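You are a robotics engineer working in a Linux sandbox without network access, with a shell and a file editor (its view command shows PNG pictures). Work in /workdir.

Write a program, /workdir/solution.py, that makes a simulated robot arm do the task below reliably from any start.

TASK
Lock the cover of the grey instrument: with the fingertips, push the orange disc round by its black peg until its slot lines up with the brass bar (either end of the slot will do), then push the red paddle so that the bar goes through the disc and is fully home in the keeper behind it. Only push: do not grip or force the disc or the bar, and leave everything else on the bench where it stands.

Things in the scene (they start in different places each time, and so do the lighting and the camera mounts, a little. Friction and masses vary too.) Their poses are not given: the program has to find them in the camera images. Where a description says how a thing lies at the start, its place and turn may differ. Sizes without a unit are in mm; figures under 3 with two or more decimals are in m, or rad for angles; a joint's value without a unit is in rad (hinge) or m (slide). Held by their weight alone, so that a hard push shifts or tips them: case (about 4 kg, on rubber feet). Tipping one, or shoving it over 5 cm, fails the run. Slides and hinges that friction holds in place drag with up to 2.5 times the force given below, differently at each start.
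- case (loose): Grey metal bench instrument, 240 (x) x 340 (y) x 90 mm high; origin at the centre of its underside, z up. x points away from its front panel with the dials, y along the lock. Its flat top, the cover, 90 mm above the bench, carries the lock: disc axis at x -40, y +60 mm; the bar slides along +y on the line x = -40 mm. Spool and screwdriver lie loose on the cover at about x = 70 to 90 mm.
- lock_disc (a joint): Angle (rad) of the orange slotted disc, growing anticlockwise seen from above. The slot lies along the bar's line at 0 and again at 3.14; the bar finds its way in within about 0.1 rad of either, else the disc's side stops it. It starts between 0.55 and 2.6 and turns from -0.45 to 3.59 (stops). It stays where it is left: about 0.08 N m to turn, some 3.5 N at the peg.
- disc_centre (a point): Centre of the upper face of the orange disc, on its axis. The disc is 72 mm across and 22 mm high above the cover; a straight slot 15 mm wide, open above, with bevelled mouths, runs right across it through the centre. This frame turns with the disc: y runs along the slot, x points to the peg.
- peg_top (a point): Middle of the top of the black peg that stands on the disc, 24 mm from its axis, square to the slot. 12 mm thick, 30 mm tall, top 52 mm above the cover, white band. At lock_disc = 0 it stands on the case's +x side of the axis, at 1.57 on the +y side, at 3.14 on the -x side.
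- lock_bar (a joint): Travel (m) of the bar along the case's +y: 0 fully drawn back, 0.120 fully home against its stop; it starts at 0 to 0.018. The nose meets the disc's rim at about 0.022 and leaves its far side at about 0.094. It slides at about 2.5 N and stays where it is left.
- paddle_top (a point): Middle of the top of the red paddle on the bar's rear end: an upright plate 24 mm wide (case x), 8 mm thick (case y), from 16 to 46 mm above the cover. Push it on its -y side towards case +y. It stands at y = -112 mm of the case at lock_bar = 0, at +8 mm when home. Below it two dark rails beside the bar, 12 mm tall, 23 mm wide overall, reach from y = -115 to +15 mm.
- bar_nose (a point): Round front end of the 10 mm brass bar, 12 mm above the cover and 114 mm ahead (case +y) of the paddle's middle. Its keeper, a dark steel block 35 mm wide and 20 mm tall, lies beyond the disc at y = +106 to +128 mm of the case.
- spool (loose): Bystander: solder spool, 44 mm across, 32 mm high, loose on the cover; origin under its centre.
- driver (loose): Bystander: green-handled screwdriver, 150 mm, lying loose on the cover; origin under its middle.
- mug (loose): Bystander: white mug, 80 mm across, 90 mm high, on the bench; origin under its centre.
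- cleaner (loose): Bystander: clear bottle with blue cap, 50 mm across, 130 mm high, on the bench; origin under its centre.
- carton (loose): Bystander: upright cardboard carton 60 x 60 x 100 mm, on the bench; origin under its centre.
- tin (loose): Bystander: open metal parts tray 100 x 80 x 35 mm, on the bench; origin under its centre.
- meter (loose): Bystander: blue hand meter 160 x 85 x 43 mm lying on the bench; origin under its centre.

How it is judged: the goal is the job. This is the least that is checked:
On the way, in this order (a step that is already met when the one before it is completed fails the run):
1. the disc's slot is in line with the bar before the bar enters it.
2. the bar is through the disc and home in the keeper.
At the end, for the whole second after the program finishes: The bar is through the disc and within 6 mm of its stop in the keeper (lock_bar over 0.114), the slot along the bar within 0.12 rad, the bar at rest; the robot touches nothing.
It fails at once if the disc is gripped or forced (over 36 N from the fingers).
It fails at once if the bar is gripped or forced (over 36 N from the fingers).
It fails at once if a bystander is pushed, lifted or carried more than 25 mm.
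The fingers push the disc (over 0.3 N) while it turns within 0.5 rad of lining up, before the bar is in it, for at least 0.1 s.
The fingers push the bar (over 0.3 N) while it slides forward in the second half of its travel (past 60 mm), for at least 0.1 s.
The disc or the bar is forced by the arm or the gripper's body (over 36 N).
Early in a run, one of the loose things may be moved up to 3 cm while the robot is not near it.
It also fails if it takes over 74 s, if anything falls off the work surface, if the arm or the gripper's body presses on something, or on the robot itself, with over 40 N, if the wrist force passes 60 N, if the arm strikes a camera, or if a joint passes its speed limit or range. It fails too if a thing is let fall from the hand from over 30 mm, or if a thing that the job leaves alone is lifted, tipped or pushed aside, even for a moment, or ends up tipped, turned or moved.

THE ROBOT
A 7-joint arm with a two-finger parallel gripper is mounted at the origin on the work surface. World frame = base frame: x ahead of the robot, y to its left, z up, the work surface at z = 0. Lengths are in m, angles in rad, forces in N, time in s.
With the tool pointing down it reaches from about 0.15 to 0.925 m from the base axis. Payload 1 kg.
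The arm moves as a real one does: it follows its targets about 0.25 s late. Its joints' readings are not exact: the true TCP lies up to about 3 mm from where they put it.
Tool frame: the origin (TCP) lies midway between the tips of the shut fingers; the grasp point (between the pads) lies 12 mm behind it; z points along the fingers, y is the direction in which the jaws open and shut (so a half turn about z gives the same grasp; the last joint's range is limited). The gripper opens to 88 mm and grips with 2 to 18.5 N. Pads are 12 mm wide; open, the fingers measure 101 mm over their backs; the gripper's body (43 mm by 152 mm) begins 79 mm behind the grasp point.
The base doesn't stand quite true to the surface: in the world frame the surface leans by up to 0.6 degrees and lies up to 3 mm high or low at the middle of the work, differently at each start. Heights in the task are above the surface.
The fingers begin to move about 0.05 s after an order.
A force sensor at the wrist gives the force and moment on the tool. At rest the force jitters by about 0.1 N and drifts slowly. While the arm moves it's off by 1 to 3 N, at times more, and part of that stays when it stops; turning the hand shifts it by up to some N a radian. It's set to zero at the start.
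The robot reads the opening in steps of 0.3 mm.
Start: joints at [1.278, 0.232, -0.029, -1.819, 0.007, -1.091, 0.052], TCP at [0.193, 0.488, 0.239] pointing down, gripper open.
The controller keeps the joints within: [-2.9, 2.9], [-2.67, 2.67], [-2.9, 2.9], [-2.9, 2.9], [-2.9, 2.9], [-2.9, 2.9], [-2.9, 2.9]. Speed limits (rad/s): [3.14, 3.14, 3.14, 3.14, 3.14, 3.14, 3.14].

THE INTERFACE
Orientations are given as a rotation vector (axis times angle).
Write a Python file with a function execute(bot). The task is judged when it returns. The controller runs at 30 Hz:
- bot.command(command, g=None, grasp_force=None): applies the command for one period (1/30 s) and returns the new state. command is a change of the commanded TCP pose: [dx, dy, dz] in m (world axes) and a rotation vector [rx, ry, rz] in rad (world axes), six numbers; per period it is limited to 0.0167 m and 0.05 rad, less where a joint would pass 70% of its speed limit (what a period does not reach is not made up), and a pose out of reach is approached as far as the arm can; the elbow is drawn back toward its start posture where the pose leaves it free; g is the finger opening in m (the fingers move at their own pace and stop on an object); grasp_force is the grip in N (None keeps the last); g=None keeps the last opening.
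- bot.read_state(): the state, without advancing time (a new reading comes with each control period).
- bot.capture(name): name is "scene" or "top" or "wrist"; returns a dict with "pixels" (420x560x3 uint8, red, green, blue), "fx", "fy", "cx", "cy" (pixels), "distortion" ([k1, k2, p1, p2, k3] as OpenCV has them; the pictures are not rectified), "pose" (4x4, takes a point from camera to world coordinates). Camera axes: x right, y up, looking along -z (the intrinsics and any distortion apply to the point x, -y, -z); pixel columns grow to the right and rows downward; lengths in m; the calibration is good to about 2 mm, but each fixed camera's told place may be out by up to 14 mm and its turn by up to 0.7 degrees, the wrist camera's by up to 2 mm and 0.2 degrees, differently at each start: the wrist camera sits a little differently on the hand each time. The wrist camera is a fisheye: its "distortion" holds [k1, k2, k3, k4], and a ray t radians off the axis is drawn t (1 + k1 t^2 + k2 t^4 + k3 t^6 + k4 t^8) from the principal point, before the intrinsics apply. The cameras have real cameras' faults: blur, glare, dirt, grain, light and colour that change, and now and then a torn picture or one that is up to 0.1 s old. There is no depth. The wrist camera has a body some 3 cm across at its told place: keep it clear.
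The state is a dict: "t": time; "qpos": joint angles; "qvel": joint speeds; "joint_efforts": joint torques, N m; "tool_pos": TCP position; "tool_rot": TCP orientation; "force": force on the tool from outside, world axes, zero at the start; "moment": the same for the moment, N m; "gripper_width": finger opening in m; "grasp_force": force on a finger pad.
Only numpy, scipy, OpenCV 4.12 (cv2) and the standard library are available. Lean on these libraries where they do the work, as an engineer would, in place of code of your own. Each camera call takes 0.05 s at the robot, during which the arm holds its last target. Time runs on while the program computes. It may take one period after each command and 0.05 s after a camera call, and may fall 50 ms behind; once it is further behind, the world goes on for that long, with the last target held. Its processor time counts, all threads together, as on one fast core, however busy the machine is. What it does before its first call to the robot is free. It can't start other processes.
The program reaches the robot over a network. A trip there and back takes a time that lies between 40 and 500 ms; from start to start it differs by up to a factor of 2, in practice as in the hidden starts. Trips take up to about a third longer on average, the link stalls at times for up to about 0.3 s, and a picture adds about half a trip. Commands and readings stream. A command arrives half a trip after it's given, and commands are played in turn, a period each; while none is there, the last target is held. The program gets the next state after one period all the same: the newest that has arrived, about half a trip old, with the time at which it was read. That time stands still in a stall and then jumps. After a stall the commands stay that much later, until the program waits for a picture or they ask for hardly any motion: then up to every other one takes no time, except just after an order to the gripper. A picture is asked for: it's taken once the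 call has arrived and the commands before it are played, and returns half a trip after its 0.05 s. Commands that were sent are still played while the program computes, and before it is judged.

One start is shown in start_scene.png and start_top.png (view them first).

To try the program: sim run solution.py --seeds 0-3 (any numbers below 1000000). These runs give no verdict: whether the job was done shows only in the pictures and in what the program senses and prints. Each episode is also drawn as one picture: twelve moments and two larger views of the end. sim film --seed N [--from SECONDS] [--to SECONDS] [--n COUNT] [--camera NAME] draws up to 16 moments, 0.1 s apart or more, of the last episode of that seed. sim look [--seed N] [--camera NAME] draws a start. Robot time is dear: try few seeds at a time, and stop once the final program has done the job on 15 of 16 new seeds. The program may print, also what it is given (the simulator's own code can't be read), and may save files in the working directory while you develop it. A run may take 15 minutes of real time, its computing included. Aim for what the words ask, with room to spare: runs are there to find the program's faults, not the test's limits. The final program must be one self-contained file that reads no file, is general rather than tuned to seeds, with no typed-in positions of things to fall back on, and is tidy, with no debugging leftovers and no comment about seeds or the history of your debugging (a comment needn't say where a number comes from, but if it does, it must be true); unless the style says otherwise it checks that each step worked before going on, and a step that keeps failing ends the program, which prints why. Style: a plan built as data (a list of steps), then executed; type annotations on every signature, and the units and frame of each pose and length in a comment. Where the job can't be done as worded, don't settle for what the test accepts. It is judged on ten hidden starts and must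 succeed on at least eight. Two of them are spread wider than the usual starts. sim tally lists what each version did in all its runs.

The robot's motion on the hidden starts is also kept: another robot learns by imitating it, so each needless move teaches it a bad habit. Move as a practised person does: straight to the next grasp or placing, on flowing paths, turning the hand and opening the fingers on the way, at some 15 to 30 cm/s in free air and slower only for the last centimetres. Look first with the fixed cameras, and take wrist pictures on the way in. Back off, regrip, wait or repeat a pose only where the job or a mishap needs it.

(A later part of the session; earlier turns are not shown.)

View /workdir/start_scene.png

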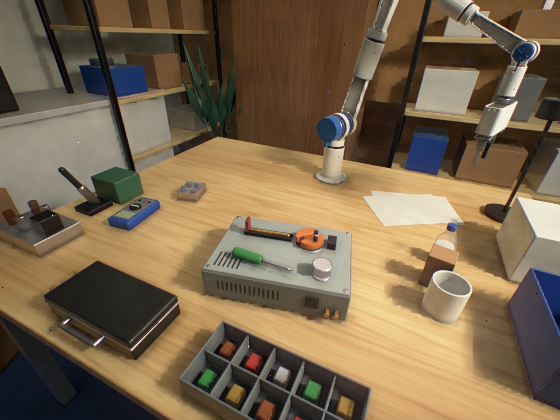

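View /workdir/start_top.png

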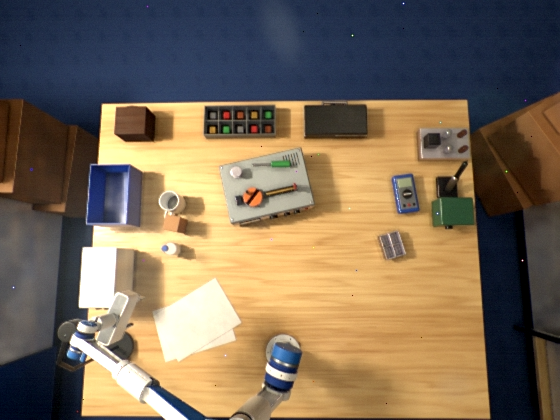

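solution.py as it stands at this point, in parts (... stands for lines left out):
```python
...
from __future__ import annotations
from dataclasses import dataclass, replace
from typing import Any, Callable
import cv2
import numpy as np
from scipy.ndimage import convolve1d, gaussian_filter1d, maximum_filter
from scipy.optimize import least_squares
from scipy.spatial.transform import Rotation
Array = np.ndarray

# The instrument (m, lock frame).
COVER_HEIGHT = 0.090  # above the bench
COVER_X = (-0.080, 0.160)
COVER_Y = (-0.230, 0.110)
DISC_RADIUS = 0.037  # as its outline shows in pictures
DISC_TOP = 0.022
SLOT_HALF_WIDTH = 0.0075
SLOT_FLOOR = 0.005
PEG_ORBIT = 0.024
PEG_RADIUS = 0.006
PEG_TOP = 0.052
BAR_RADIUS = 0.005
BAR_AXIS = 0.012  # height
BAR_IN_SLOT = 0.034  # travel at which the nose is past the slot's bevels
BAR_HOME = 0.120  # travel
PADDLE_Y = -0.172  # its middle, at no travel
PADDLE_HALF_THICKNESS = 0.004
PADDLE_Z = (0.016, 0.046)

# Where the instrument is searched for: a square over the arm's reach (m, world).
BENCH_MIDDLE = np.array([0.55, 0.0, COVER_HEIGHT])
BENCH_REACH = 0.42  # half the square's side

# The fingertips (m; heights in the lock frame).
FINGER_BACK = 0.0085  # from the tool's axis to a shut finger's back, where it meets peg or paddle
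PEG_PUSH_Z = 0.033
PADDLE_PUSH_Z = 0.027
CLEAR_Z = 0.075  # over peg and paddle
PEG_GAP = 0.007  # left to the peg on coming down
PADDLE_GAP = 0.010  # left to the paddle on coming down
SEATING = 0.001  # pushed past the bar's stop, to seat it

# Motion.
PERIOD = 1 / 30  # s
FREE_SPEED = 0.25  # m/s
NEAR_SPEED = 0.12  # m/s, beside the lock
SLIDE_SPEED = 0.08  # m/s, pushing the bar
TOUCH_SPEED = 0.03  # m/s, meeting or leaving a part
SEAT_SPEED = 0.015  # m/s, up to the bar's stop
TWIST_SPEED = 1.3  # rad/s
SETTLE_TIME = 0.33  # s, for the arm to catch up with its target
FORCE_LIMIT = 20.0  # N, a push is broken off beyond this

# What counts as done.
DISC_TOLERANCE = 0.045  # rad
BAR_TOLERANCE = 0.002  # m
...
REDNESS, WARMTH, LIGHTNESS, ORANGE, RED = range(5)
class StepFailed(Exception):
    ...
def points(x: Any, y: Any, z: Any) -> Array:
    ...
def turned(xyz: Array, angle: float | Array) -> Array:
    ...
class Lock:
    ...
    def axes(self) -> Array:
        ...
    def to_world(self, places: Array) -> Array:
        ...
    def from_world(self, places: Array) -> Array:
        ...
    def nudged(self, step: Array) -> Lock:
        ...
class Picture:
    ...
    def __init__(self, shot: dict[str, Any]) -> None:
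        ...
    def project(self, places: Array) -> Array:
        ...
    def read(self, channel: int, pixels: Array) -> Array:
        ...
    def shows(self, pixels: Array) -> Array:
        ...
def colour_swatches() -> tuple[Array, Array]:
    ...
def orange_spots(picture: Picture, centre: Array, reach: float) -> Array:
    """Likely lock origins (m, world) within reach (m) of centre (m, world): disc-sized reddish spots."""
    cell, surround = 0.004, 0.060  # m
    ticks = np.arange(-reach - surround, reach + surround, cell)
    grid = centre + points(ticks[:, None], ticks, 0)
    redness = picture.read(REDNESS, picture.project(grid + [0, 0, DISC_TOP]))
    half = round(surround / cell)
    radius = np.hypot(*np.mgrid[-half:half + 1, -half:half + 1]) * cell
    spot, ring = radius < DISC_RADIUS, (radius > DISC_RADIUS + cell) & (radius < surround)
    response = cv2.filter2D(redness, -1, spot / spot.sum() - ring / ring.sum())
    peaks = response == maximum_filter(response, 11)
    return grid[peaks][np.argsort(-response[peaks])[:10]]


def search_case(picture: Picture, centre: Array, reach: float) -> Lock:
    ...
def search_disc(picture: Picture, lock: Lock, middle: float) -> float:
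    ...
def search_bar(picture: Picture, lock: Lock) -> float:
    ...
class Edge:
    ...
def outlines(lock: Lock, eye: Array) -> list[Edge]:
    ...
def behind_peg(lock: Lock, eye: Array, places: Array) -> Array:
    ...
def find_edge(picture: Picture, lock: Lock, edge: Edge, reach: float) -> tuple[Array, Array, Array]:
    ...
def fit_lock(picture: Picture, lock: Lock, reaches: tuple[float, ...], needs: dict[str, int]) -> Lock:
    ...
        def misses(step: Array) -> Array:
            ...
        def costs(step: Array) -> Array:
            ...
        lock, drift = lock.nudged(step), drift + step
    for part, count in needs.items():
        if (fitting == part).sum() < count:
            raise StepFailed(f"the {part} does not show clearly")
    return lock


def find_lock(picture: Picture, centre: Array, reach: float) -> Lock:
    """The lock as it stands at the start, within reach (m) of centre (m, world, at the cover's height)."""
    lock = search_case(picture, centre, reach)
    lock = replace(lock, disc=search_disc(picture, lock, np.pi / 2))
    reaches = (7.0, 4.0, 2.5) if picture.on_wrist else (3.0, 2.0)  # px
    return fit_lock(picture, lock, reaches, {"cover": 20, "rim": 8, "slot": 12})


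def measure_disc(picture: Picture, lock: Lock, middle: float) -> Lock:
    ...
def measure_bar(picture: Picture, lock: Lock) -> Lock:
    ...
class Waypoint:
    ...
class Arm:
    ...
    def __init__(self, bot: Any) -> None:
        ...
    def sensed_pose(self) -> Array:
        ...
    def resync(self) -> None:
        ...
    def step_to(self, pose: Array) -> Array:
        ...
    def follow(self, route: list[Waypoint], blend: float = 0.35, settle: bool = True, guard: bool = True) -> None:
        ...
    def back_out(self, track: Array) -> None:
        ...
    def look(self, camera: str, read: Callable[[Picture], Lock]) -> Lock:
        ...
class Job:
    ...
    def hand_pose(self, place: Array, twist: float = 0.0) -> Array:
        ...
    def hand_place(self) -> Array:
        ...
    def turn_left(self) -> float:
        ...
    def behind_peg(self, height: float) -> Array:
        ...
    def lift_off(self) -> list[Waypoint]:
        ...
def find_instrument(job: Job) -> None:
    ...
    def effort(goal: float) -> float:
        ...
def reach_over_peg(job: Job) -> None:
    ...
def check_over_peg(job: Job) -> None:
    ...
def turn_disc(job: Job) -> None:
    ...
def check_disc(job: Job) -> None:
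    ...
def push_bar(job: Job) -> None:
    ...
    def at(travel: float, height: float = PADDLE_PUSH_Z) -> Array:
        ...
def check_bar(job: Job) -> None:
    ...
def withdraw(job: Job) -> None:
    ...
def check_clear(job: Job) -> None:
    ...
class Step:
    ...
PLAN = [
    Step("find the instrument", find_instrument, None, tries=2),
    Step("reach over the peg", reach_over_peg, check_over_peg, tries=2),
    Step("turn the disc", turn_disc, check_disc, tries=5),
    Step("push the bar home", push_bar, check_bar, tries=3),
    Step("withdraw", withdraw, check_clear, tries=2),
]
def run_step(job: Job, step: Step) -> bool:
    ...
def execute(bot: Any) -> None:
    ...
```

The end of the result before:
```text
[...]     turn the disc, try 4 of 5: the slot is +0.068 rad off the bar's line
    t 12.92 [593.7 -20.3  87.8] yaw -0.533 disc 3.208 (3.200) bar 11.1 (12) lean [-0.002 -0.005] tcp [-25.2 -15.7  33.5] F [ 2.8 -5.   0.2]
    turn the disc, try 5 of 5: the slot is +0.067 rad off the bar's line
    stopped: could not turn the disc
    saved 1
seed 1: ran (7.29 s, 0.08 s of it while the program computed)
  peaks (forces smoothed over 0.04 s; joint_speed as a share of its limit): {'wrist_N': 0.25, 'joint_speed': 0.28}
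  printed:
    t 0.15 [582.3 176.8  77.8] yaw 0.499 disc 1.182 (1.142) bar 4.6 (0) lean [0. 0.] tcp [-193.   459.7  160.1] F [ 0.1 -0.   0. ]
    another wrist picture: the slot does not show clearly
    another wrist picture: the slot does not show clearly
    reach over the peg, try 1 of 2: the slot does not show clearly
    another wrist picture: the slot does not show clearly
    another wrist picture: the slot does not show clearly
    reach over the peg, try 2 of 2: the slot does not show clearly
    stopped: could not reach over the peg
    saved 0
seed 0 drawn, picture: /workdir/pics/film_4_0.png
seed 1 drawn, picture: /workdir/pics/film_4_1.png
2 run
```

```bash
cd /workdir; cat > viz.py <<'E'
import pickle,sys,cv2,numpy as np
import solution as S
np.set_printoptions(precision=4,suppress=True,linewidth=170)
def tile(c,l,h=110,at=(0,-.02,0.02)):
    p=S.Picture(c)
    uv=p.project(l.to_world(np.array([at])))[0]; h=h if p.on_wrist else 50;f=280/h
    M=np.array([[f,0,280-f*uv[0]],[0,f,280-f*uv[1]]]);im=cv2.warpAffine(c['pixels'][...,::-1].copy(),M,(560,560),flags=cv2.INTER_CUBIC)
    for e in S.outlines(l,l.from_world(p.pose[:3,3])):
        for a in p.project(l.to_world(e.places)): cv2.circle(im,tuple(np.round((M@[*a,1])).astype(int)),1,(255,0,0),-1)
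        for a in S.find_edge(p,l,e,2.5)[1]: cv2.circle(im,tuple(np.round((M@[*a,1])).astype(int)),1,(0,255,0),-1)
    return im
def sheet(ims,n=3):
    ims=ims+[ims[0]*0]*(-len(ims)%n)
    cv2.imwrite('m.png',np.vstack([np.hstack(ims[i:i+n]) for i in range(0,len(ims),n)]))
if __name__=='__main__':
    ims=[]
    for a in sys.argv[1:]:
        k,idx=a.split(':');R=pickle.load(open(f'data/run{k}.pkl','rb'))
        for i in map(int,idx.split(',')):
            f=[o for j,_,o in R['fits'] if j<=i][-1]
            ims.append(tile(R['pics'][i][1],S.Lock(**f)))
    sheet(ims)
E
python3 viz.py 1:1,2,3,4 0:0,1
cat > plot.py <<'E'
import pickle,sys,numpy as np,solution as S
from scipy.spatial.transform import Rotation as Ro
np.set_printoptions(precision=1,suppress=True,linewidth=170,floatmode='fixed')
R=pickle.load(open(f'data/run{sys.argv[1]}.pkl','rb'));a,b,stp=map(float,sys.argv[2:5])
l=S.Lock(**R['fits'][int(sys.argv[5]) if len(sys.argv)>5 else 2][2])
p=np.array(R['pics'][0][2]['tool_pos']);pics={x[3] for x in R['pics']}
for i,(c,st) in enumerate(R['cmd']):
    p=p+c[:3]
    if a<=st['t']<=b and (i%stp==0 or i+1 in pics):
        h=Ro.from_rotvec(st['tool_rot']).apply([1,0,0])
        print('%.2f'%st['t'],l.from_world(p)*1e3,l.from_world(np.array(st['tool_pos']))*1e3,'%.3f'%(np.arctan2(h[1],h[0])-l.yaw),st['force']@l.axes(),'w%.1f'%(st['gripper_width']*1e3),'PIC'*(i+1 in pics))
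E
python3 plot.py 1 3.3 13 3
```

View /workdir/m.png

```text
3.39 [ 8.6 34.4 77.1] [-49.6  54.0  85.5] -0.950 [ 0.7 -2.7  0.3] w0.5 
3.50 [12.3 33.2 76.7] [-28.1  46.2  83.0] -1.052 [ 1.4 -1.2 -1.0] w0.5 
3.59 [13.4 32.9 76.5] [-12.9  39.8  81.5] -1.124 [ 0.7 -1.9 -0.2] w0.5 
3.70 [13.5 32.8 76.5] [-0.5 35.3 79.9] -1.184 [ 1.1 -2.5  0.1] w0.5 
3.78 [13.5 32.8 76.5] [ 5.5 33.3 79.0] -1.213 [ 1.3 -2.6  0.3] w0.5 
3.90 [13.5 32.8 76.5] [ 9.9 32.8 78.2] -1.234 [ 1.1 -2.4 -0.5] w0.5 
3.99 [13.5 32.8 76.5] [11.4 32.9 77.0] -1.242 [ 0.4 -1.8  0.2] w0.5 
4.03 [13.5 32.8 76.5] [11.6 32.9 76.5] -1.244 [ 0.2 -2.0  0.1] w0.5 PIC
4.38 [13.3 32.8 76.3] [13.7 33.7 77.6] -1.249 [ 0.8 -2.2 -0.3] w0.5 
4.48 [11.6 32.1 73.7] [13.6 33.5 77.4] -1.250 [ 0.7 -2.0 -0.3] w0.5 
4.58 [ 8.2 30.7 66.9] [13.6 33.3 77.3] -1.250 [ 1.0 -2.0 -0.2] w0.5 
4.67 [ 5.9 29.7 58.5] [13.3 33.2 76.7] -1.248 [ 0.9 -2.3 -0.3] w0.5 
4.78 [ 5.6 29.5 50.4] [11.9 32.7 74.3] -1.242 [ 0.9 -2.7  0.1] w0.5 
4.88 [ 5.6 29.4 42.4] [ 9.5 31.7 69.2] -1.233 [ 1.1 -2.6 -0.1] w0.5 
4.98 [ 5.3 29.4 35.4] [ 7.4 30.8 62.4] -1.225 [ 1.3 -2.0  0.1] w0.5 
5.08 [ 3.7 29.5 31.5] [ 6.6 30.4 55.8] -1.221 [ 1.0 -2.3 -0.4] w0.5 
5.18 [ 1.0 29.7 30.8] [ 6.1 30.1 48.0] -1.215 [ 1.2 -3.1 -0.3] w0.5 
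5.28 [-2.0 29.6 30.7] [ 5.3 29.8 40.8] -1.195 [ 1.5 -2.3 -0.5] w0.5 
5.38 [-4.9 29.2 30.8] [ 3.9 29.7 35.7] -1.152 [ 0.8 -1.8 -0.0] w0.5 
5.47 [-7.8 28.5 30.8] [ 1.6 29.6 32.0] -1.080 [ 0.9 -2.2  0.0] w0.5 
5.58 [-10.6  27.5  30.8] [-0.9 29.5 30.6] -0.992 [ 0.9 -2.1  0.3] w0.5 
5.67 [-13.3  26.1  30.8] [-2.9 29.5 30.2] -0.902 [ 3.7 -0.9  0.6] w0.5 
5.78 [-15.9  24.5  30.8] [-4.1 29.9 30.6] -0.791 [ 5.0 -0.2 -0.8] w0.5 
5.88 [-18.2  22.7  30.8] [-6.5 29.7 30.9] -0.676 [ 6.8  0.2 -1.7] w0.5 
5.98 [-20.1  20.8  30.8] [-9.3 29.0 31.0] -0.570 [ 6.2  1.9 -1.6] w0.5 
6.08 [-21.5  19.3  30.9] [-11.9  27.9  31.0] -0.463 [ 5.6  2.4 -2.6] w0.5 
6.18 [-22.5  18.0  30.9] [-14.5  26.5  31.0] -0.359 [ 5.8  1.8 -1.5] w0.5 
6.28 [-23.2  17.0  30.9] [-16.6  25.3  31.1] -0.271 [ 5.0  2.0 -2.1] w0.5 
6.38 [-23.6  16.4  30.9] [-18.6  23.7  31.1] -0.183 [ 5.4  2.3 -1.9] w0.5 
6.48 [-23.6  16.3  30.9] [-19.9  22.5  31.1] -0.117 [ 4.7  2.2 -1.9] w0.5 
6.58 [-23.6  16.3  30.9] [-20.9  21.5  31.1] -0.070 [ 4.5  2.3 -2.0] w0.5 
6.67 [-23.6  16.3  30.9] [-21.6  20.7  31.1] -0.036 [ 4.7  2.9 -1.6] w0.5 
6.76 [-23.6  16.3  30.9] [-22.2  19.8  31.1] -0.020 [ 4.5  2.9 -2.1] w0.5 
6.84 [-23.6  16.3  30.9] [-22.9  19.0  31.2] -0.011 [ 4.4  2.8 -2.0] w0.5 PIC
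7.08 [-23.6  16.3  30.9] [-23.8  17.9  31.4] -0.003 [ 3.7  3.4 -2.0] w0.5 
7.17 [-23.8  16.0  30.9] [-24.0  17.5  31.4] -0.002 [ 2.8  3.5 -1.8] w0.5 
7.28 [-24.4  15.2  30.9] [-24.1  17.2  31.4] -0.002 [ 2.9  3.7 -1.8] w0.5 
7.38 [-25.2  13.9  30.9] [-24.1  17.0  31.4] 0.001 [ 3.1  3.8 -2.0] w0.5 
7.48 [-25.9  12.7  30.9] [-24.4  16.5  31.4] 0.016 [ 3.6  4.1 -3.0] w0.5 
7.58 [-26.3  12.0  30.9] [-25.0  15.3  31.4] 0.045 [ 3.5  4.2 -2.9] w0.5 
7.68 [-26.4  11.9  30.9] [-25.5  14.4  31.4] 0.081 [ 2.9  3.6 -2.8] w0.5 
7.78 [-26.4  11.9  30.9] [-25.9  13.5  31.4] 0.114 [ 3.3  4.2 -3.1] w0.5 
7.88 [-26.4  11.9  30.9] [-26.3  12.7  31.4] 0.144 [ 3.5  3.7 -2.6] w0.5 
7.97 [-26.4  11.9  30.9] [-26.5  12.4  31.4] 0.158 [ 3.2  3.5 -3.1] w0.5 
8.05 [-26.4  11.9  30.9] [-26.5  12.3  31.4] 0.166 [ 3.1  3.9 -3.2] w0.5 PIC
8.31 [-26.4  11.9  30.9] [-26.7  12.2  31.5] 0.175 [ 2.8  3.4 -2.0] w0.5 
8.40 [-26.4  12.3  31.1] [-26.7  12.2  31.5] 0.176 [ 3.1  3.5 -2.5] w0.5 
8.51 [-26.5  13.8  32.4] [-26.7  12.1  31.5] 0.176 [ 3.0  3.7 -2.8] w0.5 
8.60 [-26.6  15.8  37.3] [-26.8  12.0  31.5] 0.176 [ 3.1  3.4 -2.4] w0.5 
8.69 [-26.7  17.5  47.0] [-26.9  12.0  31.7] 0.176 [ 2.2  2.5 -2.2] w0.5 
8.80 [-26.5  17.9  57.9] [-27.3  12.0  32.7] 0.175 [ 1.6  0.9 -1.5] w0.5 
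8.90 [-25.4  13.5  64.5] [-26.9  12.5  36.8] 0.174 [ 1.5 -1.2 -0.7] w0.5 
9.00 [-23.2   3.6  66.1] [-26.3  14.5  44.6] 0.174 [ 1.5 -1.3  0.3] w0.5 
9.10 [-20.7  -8.0  66.1] [-25.8  15.6  53.3] 0.182 [ 1.2 -1.1 -0.2] w0.5 
9.19 [-18.6 -17.8  64.7] [-25.2  13.7  59.6] 0.200 [ 1.9 -1.0  0.0] w0.5 
9.31 [-17.6 -22.5  59.9] [-22.3   5.7  64.8] 0.233 [ 1.6 -1.0 -0.4] w0.5 
9.41 [-17.5 -23.2  52.4] [-20.0  -3.2  66.6] 0.269 [ 1.0 -0.9  1.0] w0.5 
9.45 [-17.5 -23.1  44.4] [-19.4  -7.1  66.6] 0.283 [ 1.3 -0.4  0.5] w0.5 
9.60 [-17.7 -22.9  37.2] [-17.3 -17.2  63.4] 0.321 [ 2.1 -0.7  1.0] w0.5 
9.70 [-18.8 -22.0  33.1] [-16.9 -20.0  58.5] 0.336 [ 1.5 -0.6 -0.0] w0.5 
9.80 [-20.5 -20.2  32.1] [-17.2 -21.0  51.5] 0.343 [ 1.3 -0.4  0.2] w0.5 
9.89 [-21.9 -18.6  32.1] [-17.7 -21.1  44.8] 0.338 [ 0.7 -1.1 -0.1] w0.5 
9.99 [-22.9 -17.4  32.1] [-18.4 -21.4  39.1] 0.307 [ 0.4 -0.3 -0.6] w0.5 
10.10 [-23.6 -16.4  32.1] [-19.5 -20.7  35.6] 0.247 [ 1.8 -0.3  0.2] w0.5 
10.20 [-23.9 -15.9  32.1] [-20.8 -19.5  34.0] 0.184 [ 1.0 -0.6 -0.5] w0.5 
10.30 [-23.9 -15.8  32.1] [-22.2 -18.4  33.1] 0.124 [ 1.8 -1.0  0.4] w0.5 
10.40 [-23.9 -15.8  32.1] [-23.6 -17.5  32.4] 0.074 [ 1.0 -0.6  0.1] w0.5 
10.50 [-23.9 -15.8  32.1] [-24.5 -16.9  32.0] 0.040 [ 1.5 -0.7  0.3] w0.5 
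10.61 [-23.9 -15.8  32.1] [-24.5 -16.3  32.2] 0.019 [ 1.7 -1.2 -0.1] w0.5 
10.62 [-23.9 -15.8  32.1] [-24.5 -16.3  32.2] 0.018 [ 1.7 -1.0  0.1] w0.5 PIC
10.93 [-23.9 -15.8  32.1] [-24.0 -15.5  32.7] 0.002 [ 1.6 -1.0 -0.1] w0.5 
11.04 [-24.2 -15.4  32.1] [-24.0 -15.5  32.8] 0.001 [ 1.4 -0.9  0.1] w0.5 
11.13 [-24.6 -14.7  32.1] [-24.0 -15.5  32.8] -0.000 [ 1.6 -1.2 -0.1] w0.5 
11.23 [-25.0 -14.2  32.1] [-24.1 -15.2  32.8] -0.005 [ 1.2 -0.7 -0.1] w0.5 
11.33 [-25.0 -14.1  32.1] [-24.2 -14.9  32.9] -0.019 [ 1.1 -1.4 -0.3] w0.5 
11.43 [-25.0 -14.1  32.1] [-24.5 -14.5  32.9] -0.037 [ 1.5 -0.9 -0.6] w0.5 
11.53 [-25.0 -14.1  32.1] [-24.7 -14.2  32.9] -0.052 [ 1.5 -1.5  0.0] w0.5 
11.64 [-25.0 -14.1  32.1] [-24.8 -14.2  32.9] -0.061 [ 1.5 -1.7  0.3] w0.5 
11.66 [-25.0 -14.1  32.1] [-24.8 -14.1  32.9] -0.062 [ 1.7 -1.6  0.2] w0.5 PIC
11.95 [-25.0 -14.1  32.1] [-24.8 -14.1  32.9] -0.070 [ 1.9 -1.4 -0.3] w0.5 
12.06 [-25.2 -13.7  32.1] [-24.8 -14.1  32.9] -0.070 [ 1.7 -1.1 -0.1] w0.5 
12.15 [-25.6 -13.0  32.1] [-24.8 -14.1  32.9] -0.070 [ 1.9 -1.8 -0.1] w0.5 
12.25 [-25.9 -12.5  32.1] [-24.8 -14.0  32.8] -0.074 [ 1.6 -1.8  0.1] w0.5 
12.37 [-25.9 -12.4  32.1] [-25.0 -13.9  32.8] -0.088 [ 1.9 -3.3  0.2] w0.5 
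12.47 [-25.9 -12.4  32.1] [-25.2 -13.8  32.9] -0.107 [ 2.3 -3.1 -0.2] w0.5 
12.57 [-25.9 -12.4  32.1] [-25.3 -13.7  32.9] -0.122 [ 2.6 -3.5 -0.1] w0.5 
12.66 [-25.9 -12.4  32.1] [-25.3 -13.7  32.8] -0.130 [ 3.1 -4.3  0.4] w0.5 
12.69 [-25.9 -12.4  32.1] [-25.3 -13.7  32.8] -0.132 [ 2.9 -4.8  0.1] w0.5 PIC
12.99 [-25.9 -12.5  32.1] [-25.4 -13.6  32.8] -0.139 [ 3.0 -5.0  0.5] w0.5
```

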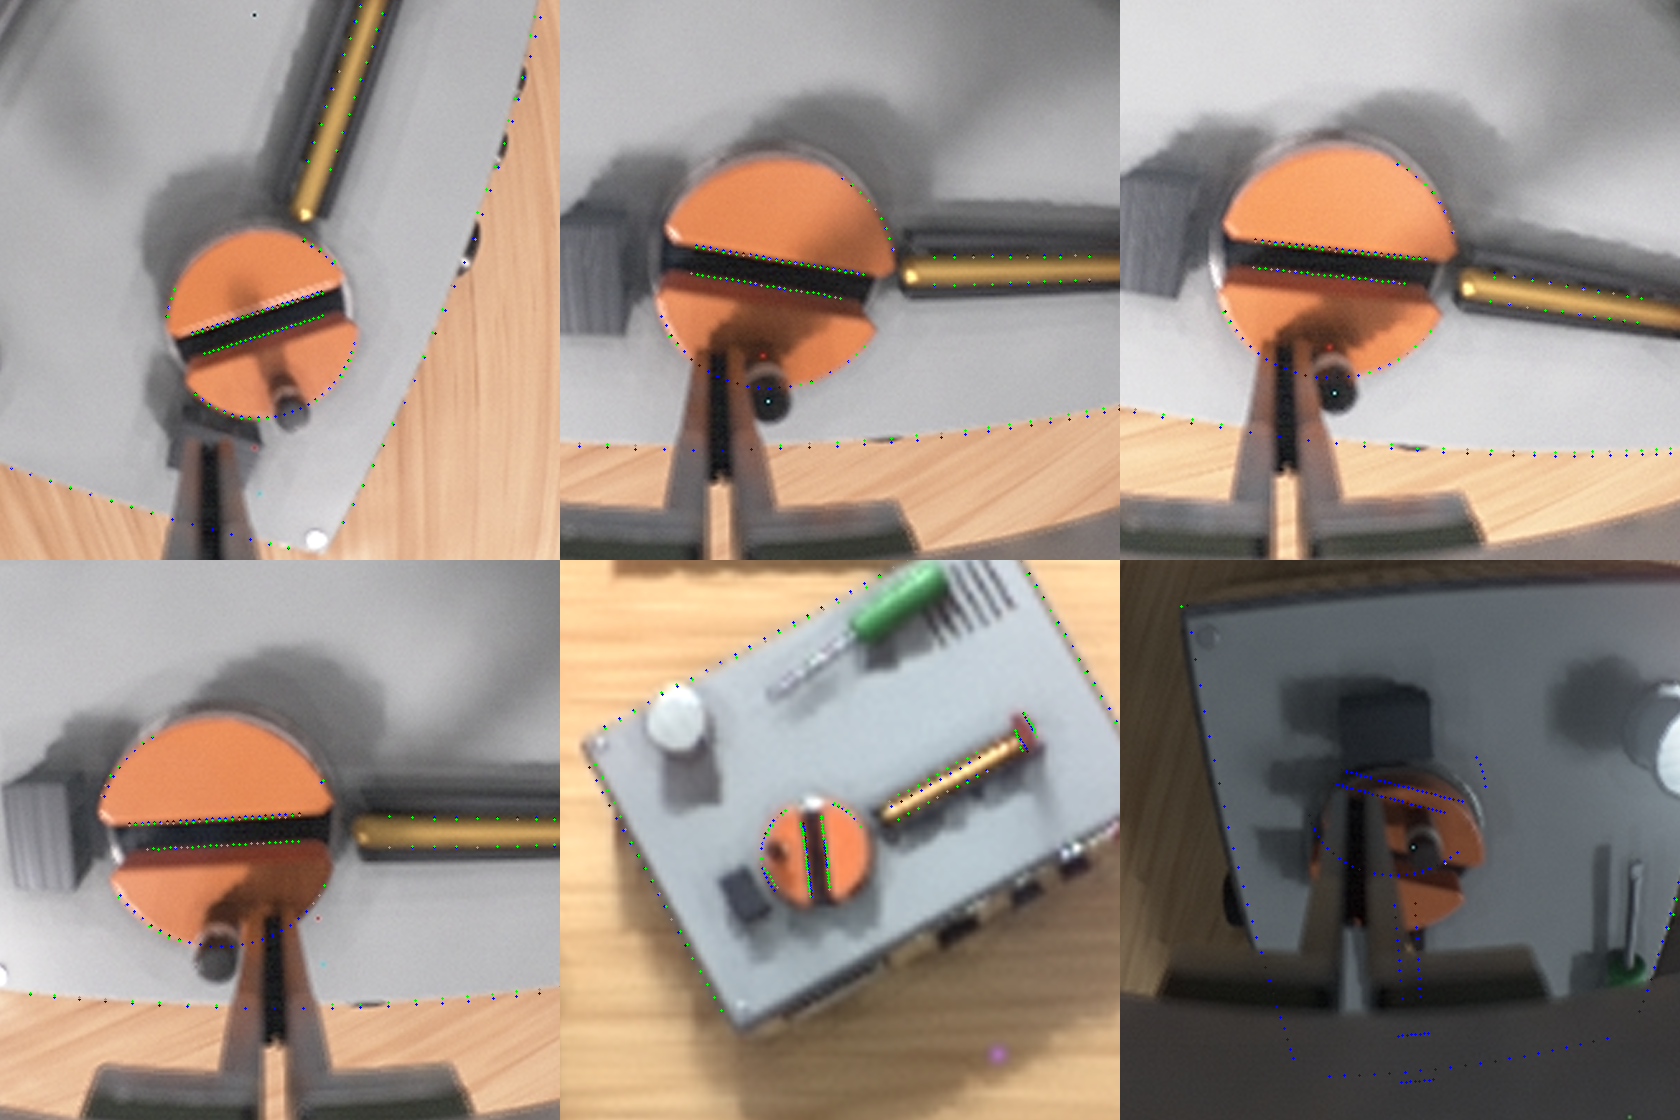

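```bash
cd /workdir; python3 - <<'E'
s=open('solution.py').read()
head=s[:s.index('def find_lock(')]
head=head.replace('''FINGER_BACK = 0.0085 ''','''FINGER_BACK = 0.008 ''')
head=head.replace('''CLEAR_Z = 0.075  # over peg and paddle
''','''CLEAR_Z = 0.070  # over peg and paddle
LOOK_Z = 0.120  # for the wrist picture on the way in
''')
head=head.replace('''SEATING = 0.001  # pushed past the bar's stop, to seat it
''','''SEATING = 0.001  # aimed past the bar's stop, to seat it
FINE_TURN = 0.12  # rad, the last of the disc's turn, which is done by eye
''')
head=head.replace("TWIST_SPEED = 1.3","TWIST_SPEED = 1.4")
head=head.replace('''    redness = picture.read(REDNESS, picture.project(grid + [0, 0, DISC_TOP]))
    half''','''    pixels = picture.project(grid + [0, 0, DISC_TOP])
    redness, shown = picture.read(REDNESS, pixels), picture.shows(pixels).astype(np.float32)
    half''')
head=head.replace('''    spot, ring = radius < DISC_RADIUS, (radius > DISC_RADIUS + cell) & (radius < surround)
    response = cv2.filter2D(redness, -1, spot / spot.sum() - ring / ring.sum())
''','''
    def mean_over(shape: Array) -> Array:
        kernel = shape / shape.sum()
        return cv2.filter2D(redness * shown, -1, kernel) / np.maximum(cv2.filter2D(shown, -1, kernel), 0.4)

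    response = mean_over(radius < DISC_RADIUS) - mean_over((radius > DISC_RADIUS + cell) & (radius < surround))
''')
body='''def find_lock(picture: Picture, centre: Array, reach: float, middle: float) -> Lock:
    """The lock within reach (m) of centre (m, world), its disc within a quarter turn of middle (rad)."""
    lock = search_case(picture, centre, reach)
    lock = replace(lock, disc=search_disc(picture, lock, middle), bar=search_bar(picture, lock))
    reaches = (7.0, 4.0, 2.5) if picture.on_wrist else (3.0, 2.0)  # px
    return fit_lock(picture, lock, reaches, {"cover": 20, "rim": 8, "slot": 12})


def measure_disc(picture: Picture, lock: Lock, middle: float) -> Lock:
    """The lock after a push on the peg, its disc within a quarter turn of middle (rad)."""
    lock = replace(lock, disc=search_disc(picture, lock, middle), bar=search_bar(picture, lock))
    return fit_lock(picture, lock, (7.0, 4.0, 2.5), {"cover": 20, "rim": 6, "slot": 12})


def measure_bar(picture: Picture, lock: Lock) -> Lock:
    """The lock after a push on the paddle."""
    lock = replace(lock, bar=search_bar(picture, lock))
    return fit_lock(picture, lock, (7.0, 4.0, 2.5), {"cover": 20, "rim": 6, "paddle": 4})


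# ---------------------------------------------------------------- moving

@dataclass(frozen=True)
class Waypoint:
    """A hand pose to pass through."""

    pose: Array  # [x, y, z (m, world), yaw (rad)]
    speed: float  # m/s, on the way to it


class Arm:
    """Streams smooth moves to the robot and keeps track of the commanded hand pose."""

    def __init__(self, bot: Any) -> None:
        self.bot = bot
        self.pose = self.sensed_pose()  # commanded: [x, y, z (m, world), yaw (rad)]
        self.heading = np.zeros(3)  # world: unit vector along the last leg of the last move

    def sensed_pose(self) -> Array:
        """The hand pose that the joints report: [x, y, z (m, world), yaw (rad)]."""
        state = self.bot.read_state()
        tool_x = Rotation.from_rotvec(state["tool_rot"]).apply([1, 0, 0])
        return np.append(state["tool_pos"], np.arctan2(tool_x[1], tool_x[0]))

    def step_to(self, pose: Array) -> Array:
        """Command a hand pose (m and rad, world) for one period, fingers shut. Gives the force (N, world)."""
        dx, dy, dz, twist = pose - self.pose
        self.pose = pose
        return np.asarray(self.bot.command([dx, dy, dz, 0.0, 0.0, twist], g=0.0)["force"])

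    def follow(self, route: list[Waypoint], blend: float = 0.35, settle: float = SETTLE_TIME) -> None:
        """Move through the route without stopping, then hold its end for settle (s).

        Changes of velocity are spread over blend (s). Too much force breaks the move off.
        """
        poses = np.array([self.pose] + [waypoint.pose for waypoint in route])
        legs = np.diff(poses, axis=0)
        lengths = np.linalg.norm(legs[:, :3], axis=1) + 1e-9
        durations = np.maximum(lengths / [waypoint.speed for waypoint in route], np.abs(legs[:, 3]) / TWIST_SPEED)
        times = np.append(0.0, np.cumsum(durations))
        window = np.hanning(2 * round(blend / PERIOD / 2) + 3)[1:-1]
        lead = len(window) // 2 * PERIOD
        ticks = np.arange(PERIOD - lead, times[-1] + lead + PERIOD + settle, PERIOD)
        track = np.column_stack([np.interp(ticks, times, column) for column in poses.T])
        track = convolve1d(track, window / window.sum(), axis=0, mode="nearest")

        self.heading = legs[-1, :3] / lengths[-1]
        start_force = np.asarray(self.bot.read_state()["force"])
        for index, pose in enumerate(track):
            force = np.linalg.norm(self.step_to(pose) - start_force)
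            if force > FORCE_LIMIT:
                print(f"move broken off: the fingers met {force:.0f} N")
                self.back_out(track[:index + 1])
                return

    def back_out(self, track: Array) -> None:
        """Hurry back along the track (hand poses, m and rad, world) to just before where the hand has stuck."""
        stuck = np.linalg.norm(track[:, :3] - self.sensed_pose()[:3], axis=1).argmin()
        target = track[max(stuck - 6, 0)]
        gap = target - self.pose
        count = 1 + int(max(np.linalg.norm(gap[:3]) / FREE_SPEED, abs(gap[3]) / TWIST_SPEED) / PERIOD)
        for pose in [*np.linspace(self.pose, target, count + 1)[1:], *[target] * round(2 * SETTLE_TIME / PERIOD)]:
            self.step_to(pose)
        self.heading = np.zeros(3)

    def look(self, camera: str, read: Callable[[Picture], Lock]) -> Lock:
        """Read the lock from a picture; one that cannot be read is taken again, twice at most."""
        for _ in range(2):
            try:
                return read(Picture(self.bot.capture(camera)))
            except StepFailed as trouble:
                print(f"another {camera} picture: {trouble}")
        return read(Picture(self.bot.capture(camera)))


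# ---------------------------------------------------------------- the job

@dataclass
class Job:
    """What the steps share."""

    arm: Arm
    lock: Lock | None = None  # the latest measurement
    contact: Array | None = None  # m, world: the TCP target that goes with that measurement
    goal: float = 0.0  # rad: the disc angle to reach, 0 or pi
    hand_turn: float = 0.0  # rad: the hand's yaw from the case's x at that angle, a multiple of pi

    def hand_pose(self, place: Array, twist: float = 0.0) -> Array:
        """The hand pose (world) with the TCP at place (m, lock frame), twist (rad) off square to the case."""
        return np.append(self.lock.to_world(place), self.lock.yaw + self.hand_turn + twist)

    def turn_left(self) -> float:
        """How far the disc has still to turn (rad, anticlockwise)."""
        return self.goal - self.lock.disc

    def disc_range(self) -> float:
        """The middle (rad) of the half turn that ends at the disc's stop beyond the goal."""
        return self.goal + np.sign(np.pi / 2 - self.goal) * (np.pi / 2 - DISC_OVERRUN)

    def at_peg(self, gap: float = 0.0, height: float = PEG_PUSH_Z) -> Array:
        """The hand pose (world) that is gap (m) short of pushing the peg on, at height (m, lock frame)."""
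        sense = np.sign(self.turn_left())
        angle = self.lock.disc - sense * gap / PEG_ORBIT
        place = turned(points(PEG_ORBIT, -sense * (PEG_RADIUS + FINGER_BACK), height), angle)
        return self.hand_pose(place, angle - self.goal)

    def at_paddle(self, travel: float, height: float = PADDLE_PUSH_Z) -> Array:
        """The hand pose (world) that meets the paddle at the bar's travel (m), at height (m, lock frame)."""
        return self.hand_pose(points(0, PADDLE_Y + travel - PADDLE_HALF_THICKNESS - FINGER_BACK, height))

    def is_at(self, pose: Array) -> bool:
        """Whether the hand is at a pushing pose (world), or near enough to push on from there."""
        return bool(np.linalg.norm(self.contact - pose[:3]) < 0.007)

    def lift_off(self) -> list[Waypoint]:
        """The way up from among the lock's parts, easing back from whatever was pushed last."""
        rise = CLEAR_Z - self.lock.from_world(self.arm.pose[:3])[2]
        if rise < 0.005:
            return []
        back = np.array([*-self.arm.heading[:2], 0, 0])
        return [Waypoint(self.arm.pose + 0.004 * back + [0, 0, 0.002, 0], TOUCH_SPEED),
                Waypoint(self.arm.pose + 0.008 * back + [0, 0, rise, 0], NEAR_SPEED)]

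    def peg_arc(self, start: Array, sweep: float) -> list[Waypoint]:
        """The way from start (m, world) round the disc's axis by sweep (rad), the hand turning along with it."""
        route = []
        for angle in np.linspace(0, sweep, 30)[1:]:
            place = turned(self.lock.from_world(start), angle)
            peg = np.arctan2(place[1], place[0]) + np.sign(sweep) * np.arctan2(PEG_RADIUS + FINGER_BACK, PEG_ORBIT)
            twist = np.unwrap([self.lock.disc + angle, peg])[1] - self.goal
            speed = SEAT_SPEED if abs(sweep - angle) < FINE_TURN else TOUCH_SPEED
            route.append(Waypoint(self.hand_pose(place, twist), speed))
        return route

    def peg_stroke(self, sweep: float) -> list[Waypoint]:
        """The whole way to behind the peg, and round with it by sweep (rad)."""
        start = self.at_peg(PEG_GAP)
        down = [Waypoint(self.at_peg(PEG_GAP, CLEAR_Z), NEAR_SPEED), Waypoint(start, SLIDE_SPEED)]
        lead_in = np.sign(self.turn_left()) * PEG_GAP / PEG_ORBIT
        return self.lift_off() + down + self.peg_arc(start[:3], lead_in + sweep)


def find_instrument(job: Job) -> None:
    """Find the lock from above, and choose the end of the slot and the hand's turn that need least motion."""
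    job.lock = lock = job.arm.look("top", lambda picture: find_lock(picture, BENCH_MIDDLE, BENCH_REACH, np.pi / 2))
    askew = lock.yaw - np.arctan2(lock.origin[1], lock.origin[0])  # rad, from the arm's line of reach
    job.hand_turn = -np.pi * round(askew / np.pi)

    def effort(goal: float) -> float:
        return abs(goal - lock.disc) + 0.4 * abs(askew + job.hand_turn + lock.disc - goal)

    job.goal = min((0.0, np.pi), key=effort)


def reach_in(job: Job) -> None:
    """Head for the peg, shutting the fingers on the way, and measure the lock from just short of it."""
    view = job.at_peg(PEG_GAP, LOOK_Z)
    approach = view[:2] - job.arm.pose[:2]
    view[:2] -= approach * min(1.0, 0.05 / np.linalg.norm(approach))
    tool_x = np.array([np.cos(view[3]), np.sin(view[3])])
    view[:2] -= tool_x * max(0.0, (view[:2] - job.lock.origin[:2]) @ tool_x)  # the disc shows ahead of the fingers
    job.arm.follow(job.lift_off() + [Waypoint(view, FREE_SPEED)], blend=0.7)

    centre = np.append(job.lock.origin[:2], COVER_HEIGHT)
    lock = job.arm.look("wrist", lambda picture: find_lock(picture, centre, 0.06, job.disc_range()))
    job.lock = replace(lock, yaw=float(np.unwrap([job.lock.yaw, lock.yaw])[1]))
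    job.contact = job.arm.pose[:3]


def check_hand(job: Job) -> None:
    """The hand must be where it was sent, with its fingers shut."""
    off = np.linalg.norm(job.arm.sensed_pose()[:3] - job.arm.pose[:3])
    if off > 0.012:
        job.arm.pose = np.append(job.arm.sensed_pose()[:3], job.arm.pose[3])
        raise StepFailed(f"the hand is {1000 * off:.0f} mm from where it was sent")
    if job.arm.bot.read_state()["gripper_width"] > 0.003:
        raise StepFailed("the fingers have not shut")


def swing_disc(job: Job) -> None:
    """Push the peg most of the way round, and take a picture while the arm is still catching up."""
    sweep = job.turn_left()
    if abs(sweep) < 2 * FINE_TURN:
        return
    job.arm.follow(job.peg_stroke(sweep - np.sign(sweep) * FINE_TURN), settle=0.1)
    job.lock = job.arm.look("wrist", lambda picture: measure_disc(picture, job.lock, job.disc_range()))
    job.contact = job.arm.sensed_pose()[:3]


def check_swing(job: Job) -> None:
    """The disc must have come along with the fingers."""
    if abs(job.turn_left()) > 0.55:
        raise StepFailed(f"the disc has {abs(job.turn_left()):.2f} rad still to go")


def line_up_slot(job: Job) -> None:
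    """Push the peg on by the angle that the last picture shows to be left."""
    sweep = job.turn_left()
    if abs(sweep) < DISC_TOLERANCE or job.lock.bar > BAR_IN_SLOT:
        return
    job.arm.follow(job.peg_arc(job.contact, sweep)[-1:] if job.is_at(job.at_peg()) else job.peg_stroke(sweep))
    job.lock = job.arm.look("wrist", lambda picture: measure_disc(picture, job.lock, job.disc_range()))
    job.contact = job.arm.pose[:3]


def check_slot(job: Job) -> None:
    """The slot must lie along the bar."""
    if abs(job.turn_left()) > DISC_TOLERANCE and job.lock.bar <= BAR_IN_SLOT:
        raise StepFailed(f"the slot is {-job.turn_left():+.3f} rad off the bar's line")


def push_bar(job: Job) -> None:
    """Hop over to behind the paddle and slide it home: gently into the slot, and gently up to the stop."""
    travel = job.lock.bar
    if job.is_at(job.at_paddle(travel)):
        route, offset = [], np.append(job.contact - job.at_paddle(travel)[:3], 0)
    else:
        travel, offset = travel - PADDLE_GAP, np.zeros(4)
        route = job.lift_off() + [Waypoint(job.at_paddle(travel + 0.015, CLEAR_Z + 0.005), FREE_SPEED),
                                  Waypoint(job.at_paddle(travel - 0.002, CLEAR_Z - 0.010), NEAR_SPEED),
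                                  Waypoint(job.at_paddle(travel), SLIDE_SPEED)]
    stages = [(BAR_IN_SLOT, TOUCH_SPEED), (BAR_HOME - 0.008, SLIDE_SPEED), (BAR_HOME + SEATING, SEAT_SPEED)]
    job.arm.follow(route + [Waypoint(job.at_paddle(end) + offset, speed) for end, speed in stages if end > travel])
    job.lock = job.arm.look("wrist", lambda picture: measure_bar(picture, job.lock))
    job.contact = job.arm.pose[:3]


def check_bar(job: Job) -> None:
    """The bar must be at its stop."""
    if job.lock.bar < BAR_HOME - BAR_TOLERANCE:
        raise StepFailed(f"the bar is {1000 * (BAR_HOME - job.lock.bar):.1f} mm short of home")


def withdraw(job: Job) -> None:
    """Lift the fingers clear of the lock."""
    route = job.lift_off()
    if route:
        job.arm.follow(route + [Waypoint(route[-1].pose + [0, 0, 0.025, 0], NEAR_SPEED)], settle=2 * SETTLE_TIME)


def check_clear(job: Job) -> None:
    """The fingertips must be above everything on the cover."""
    if job.lock.from_world(job.arm.sensed_pose()[:3])[2] < PEG_TOP + 0.005:
        raise StepFailed("the fingers are not clear of the lock")


@dataclass(frozen=True)
class Step:
    """One step of the plan. Its act or its check raises StepFailed when it has not worked."""

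    name: str
    act: Callable[[Job], None]
    check: Callable[[Job], None] | None
    tries: int
    back: int = 0  # how many steps to go back in the plan after a failure


PLAN = [
    Step("find the instrument", find_instrument, None, tries=2),
    Step("reach in and measure the lock", reach_in, check_hand, tries=2),
    Step("swing the disc round", swing_disc, check_swing, tries=3, back=1),
    Step("line up the slot", line_up_slot, check_slot, tries=7),
    Step("push the bar home", push_bar, check_bar, tries=4, back=1),
    Step("withdraw", withdraw, check_clear, tries=2),
]


def execute(bot: Any) -> None:
    """Carry out the plan; a step that keeps failing ends the program."""
    job = Job(Arm(bot))
    failures = [0] * len(PLAN)
    index = 0
    while index < len(PLAN):
        step = PLAN[index]
        try:
            step.act(job)
            if step.check:
                step.check(job)
            index += 1
        except StepFailed as trouble:
            failures[index] += 1
            print(f"{step.name}, try {failures[index]} of {step.tries}: {trouble}")
            if failures[index] == step.tries:
                print(f"stopped: could not {step.name}")
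                if job.lock:
                    withdraw(job)
                return
            index -= step.back
    print(f"locked: the slot was {-job.turn_left():+.3f} rad off the bar's line, the bar is at {1000 * job.lock.bar:.1f} mm")
'''
head=head.replace("SLOT_HALF_WIDTH = 0.0075\n","DISC_OVERRUN = 0.47  # rad, from lined up to just past either stop\nSLOT_HALF_WIDTH = 0.0075\n")
open('solution.py','w').write(head+body)
E
cat solution.py tail.py > dev.py; sim run dev.py --seeds 0-1
```

```text
seed 0: ran (18.22 s, 0.1 s of it while the program computed)
  peaks (forces smoothed over 0.04 s; joint_speed as a share of its limit): {'wrist_N': 11.6, 'joint_speed': 0.29}
  printed:
    t 0.16 [601.3 -21.   90.3] yaw -0.541 disc 2.191 (2.221) bar 15.4 (18) lean [0. 0.] tcp [-612.2  225.7  147.2] F [-0.2  0.  -0.2]
    t 3.89 [595.1 -21.3  87.9] yaw -0.534 disc 2.214 (2.247) bar 12.5 (13) lean [-0.002  0.001] tcp [-36.9  46.9 123.1] F [ 0.9 -2.2 -0.4]
    t 6.76 [592.8 -21.8  88.6] yaw -0.533 disc 2.766 (2.787) bar 12.1 (12) lean [ 0.003 -0.005] tcp [-19.6  21.8  32.4] F [ 3.9  3.1 -2.3]
    t 8.21 [593.  -22.1  88.4] yaw -0.534 disc 3.158 (3.167) bar 11.9 (12) lean [ 0.004 -0.005] tcp [-26.1  13.5  33.6] F [ 4.2  3.2 -1.5]
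    t 13.54 [594.5 -20.3  88.9] yaw -0.535 disc 3.158 (3.158) bar 113.8 (119) lean [ 0.001 -0.001] tcp [ -1.4 -69.9  26.7] F [-1.9 -6.8  3.7]
    push the bar home, try 1 of 4: the bar is 6.2 mm short of home
    t 14.93 [594.3 -20.5  89.1] yaw -0.534 disc 3.158 (3.158) bar 118.9 (123) lean [ 0.002 -0.   ] tcp [ -1.6 -64.7  26.6] F [ -1.9 -10.5   5.5]
    locked: the slot was +0.017 rad off the bar's line, the bar is at 118.9 mm
    saved 3
seed 1: ran (7.16 s, 0.18 s of it while the program computed)
  peaks (forces smoothed over 0.04 s; joint_speed as a share of its limit): {'wrist_N': 0.29, 'joint_speed': 0.29}
  printed:
    t 0.15 [582.2 176.7  78.1] yaw 0.498 disc 1.183 (1.142) bar 4.5 (9) lean [0. 0.] tcp [-192.9  459.7  159.8] F [ 0.1 -0.   0. ]
    another wrist picture: the slot does not show clearly
    another wrist picture: the slot does not show clearly
    reach in and measure the lock, try 1 of 2: the slot does not show clearly
    another wrist picture: the slot does not show clearly
    another wrist picture: the slot does not show clearly
    reach in and measure the lock, try 2 of 2: the slot does not show clearly
    stopped: could not reach in and measure the lock
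    saved 2
seed 0 drawn, picture: /workdir/pics/film_6_0.png
seed 1 drawn, picture: /workdir/pics/film_6_1.png
2 run
```

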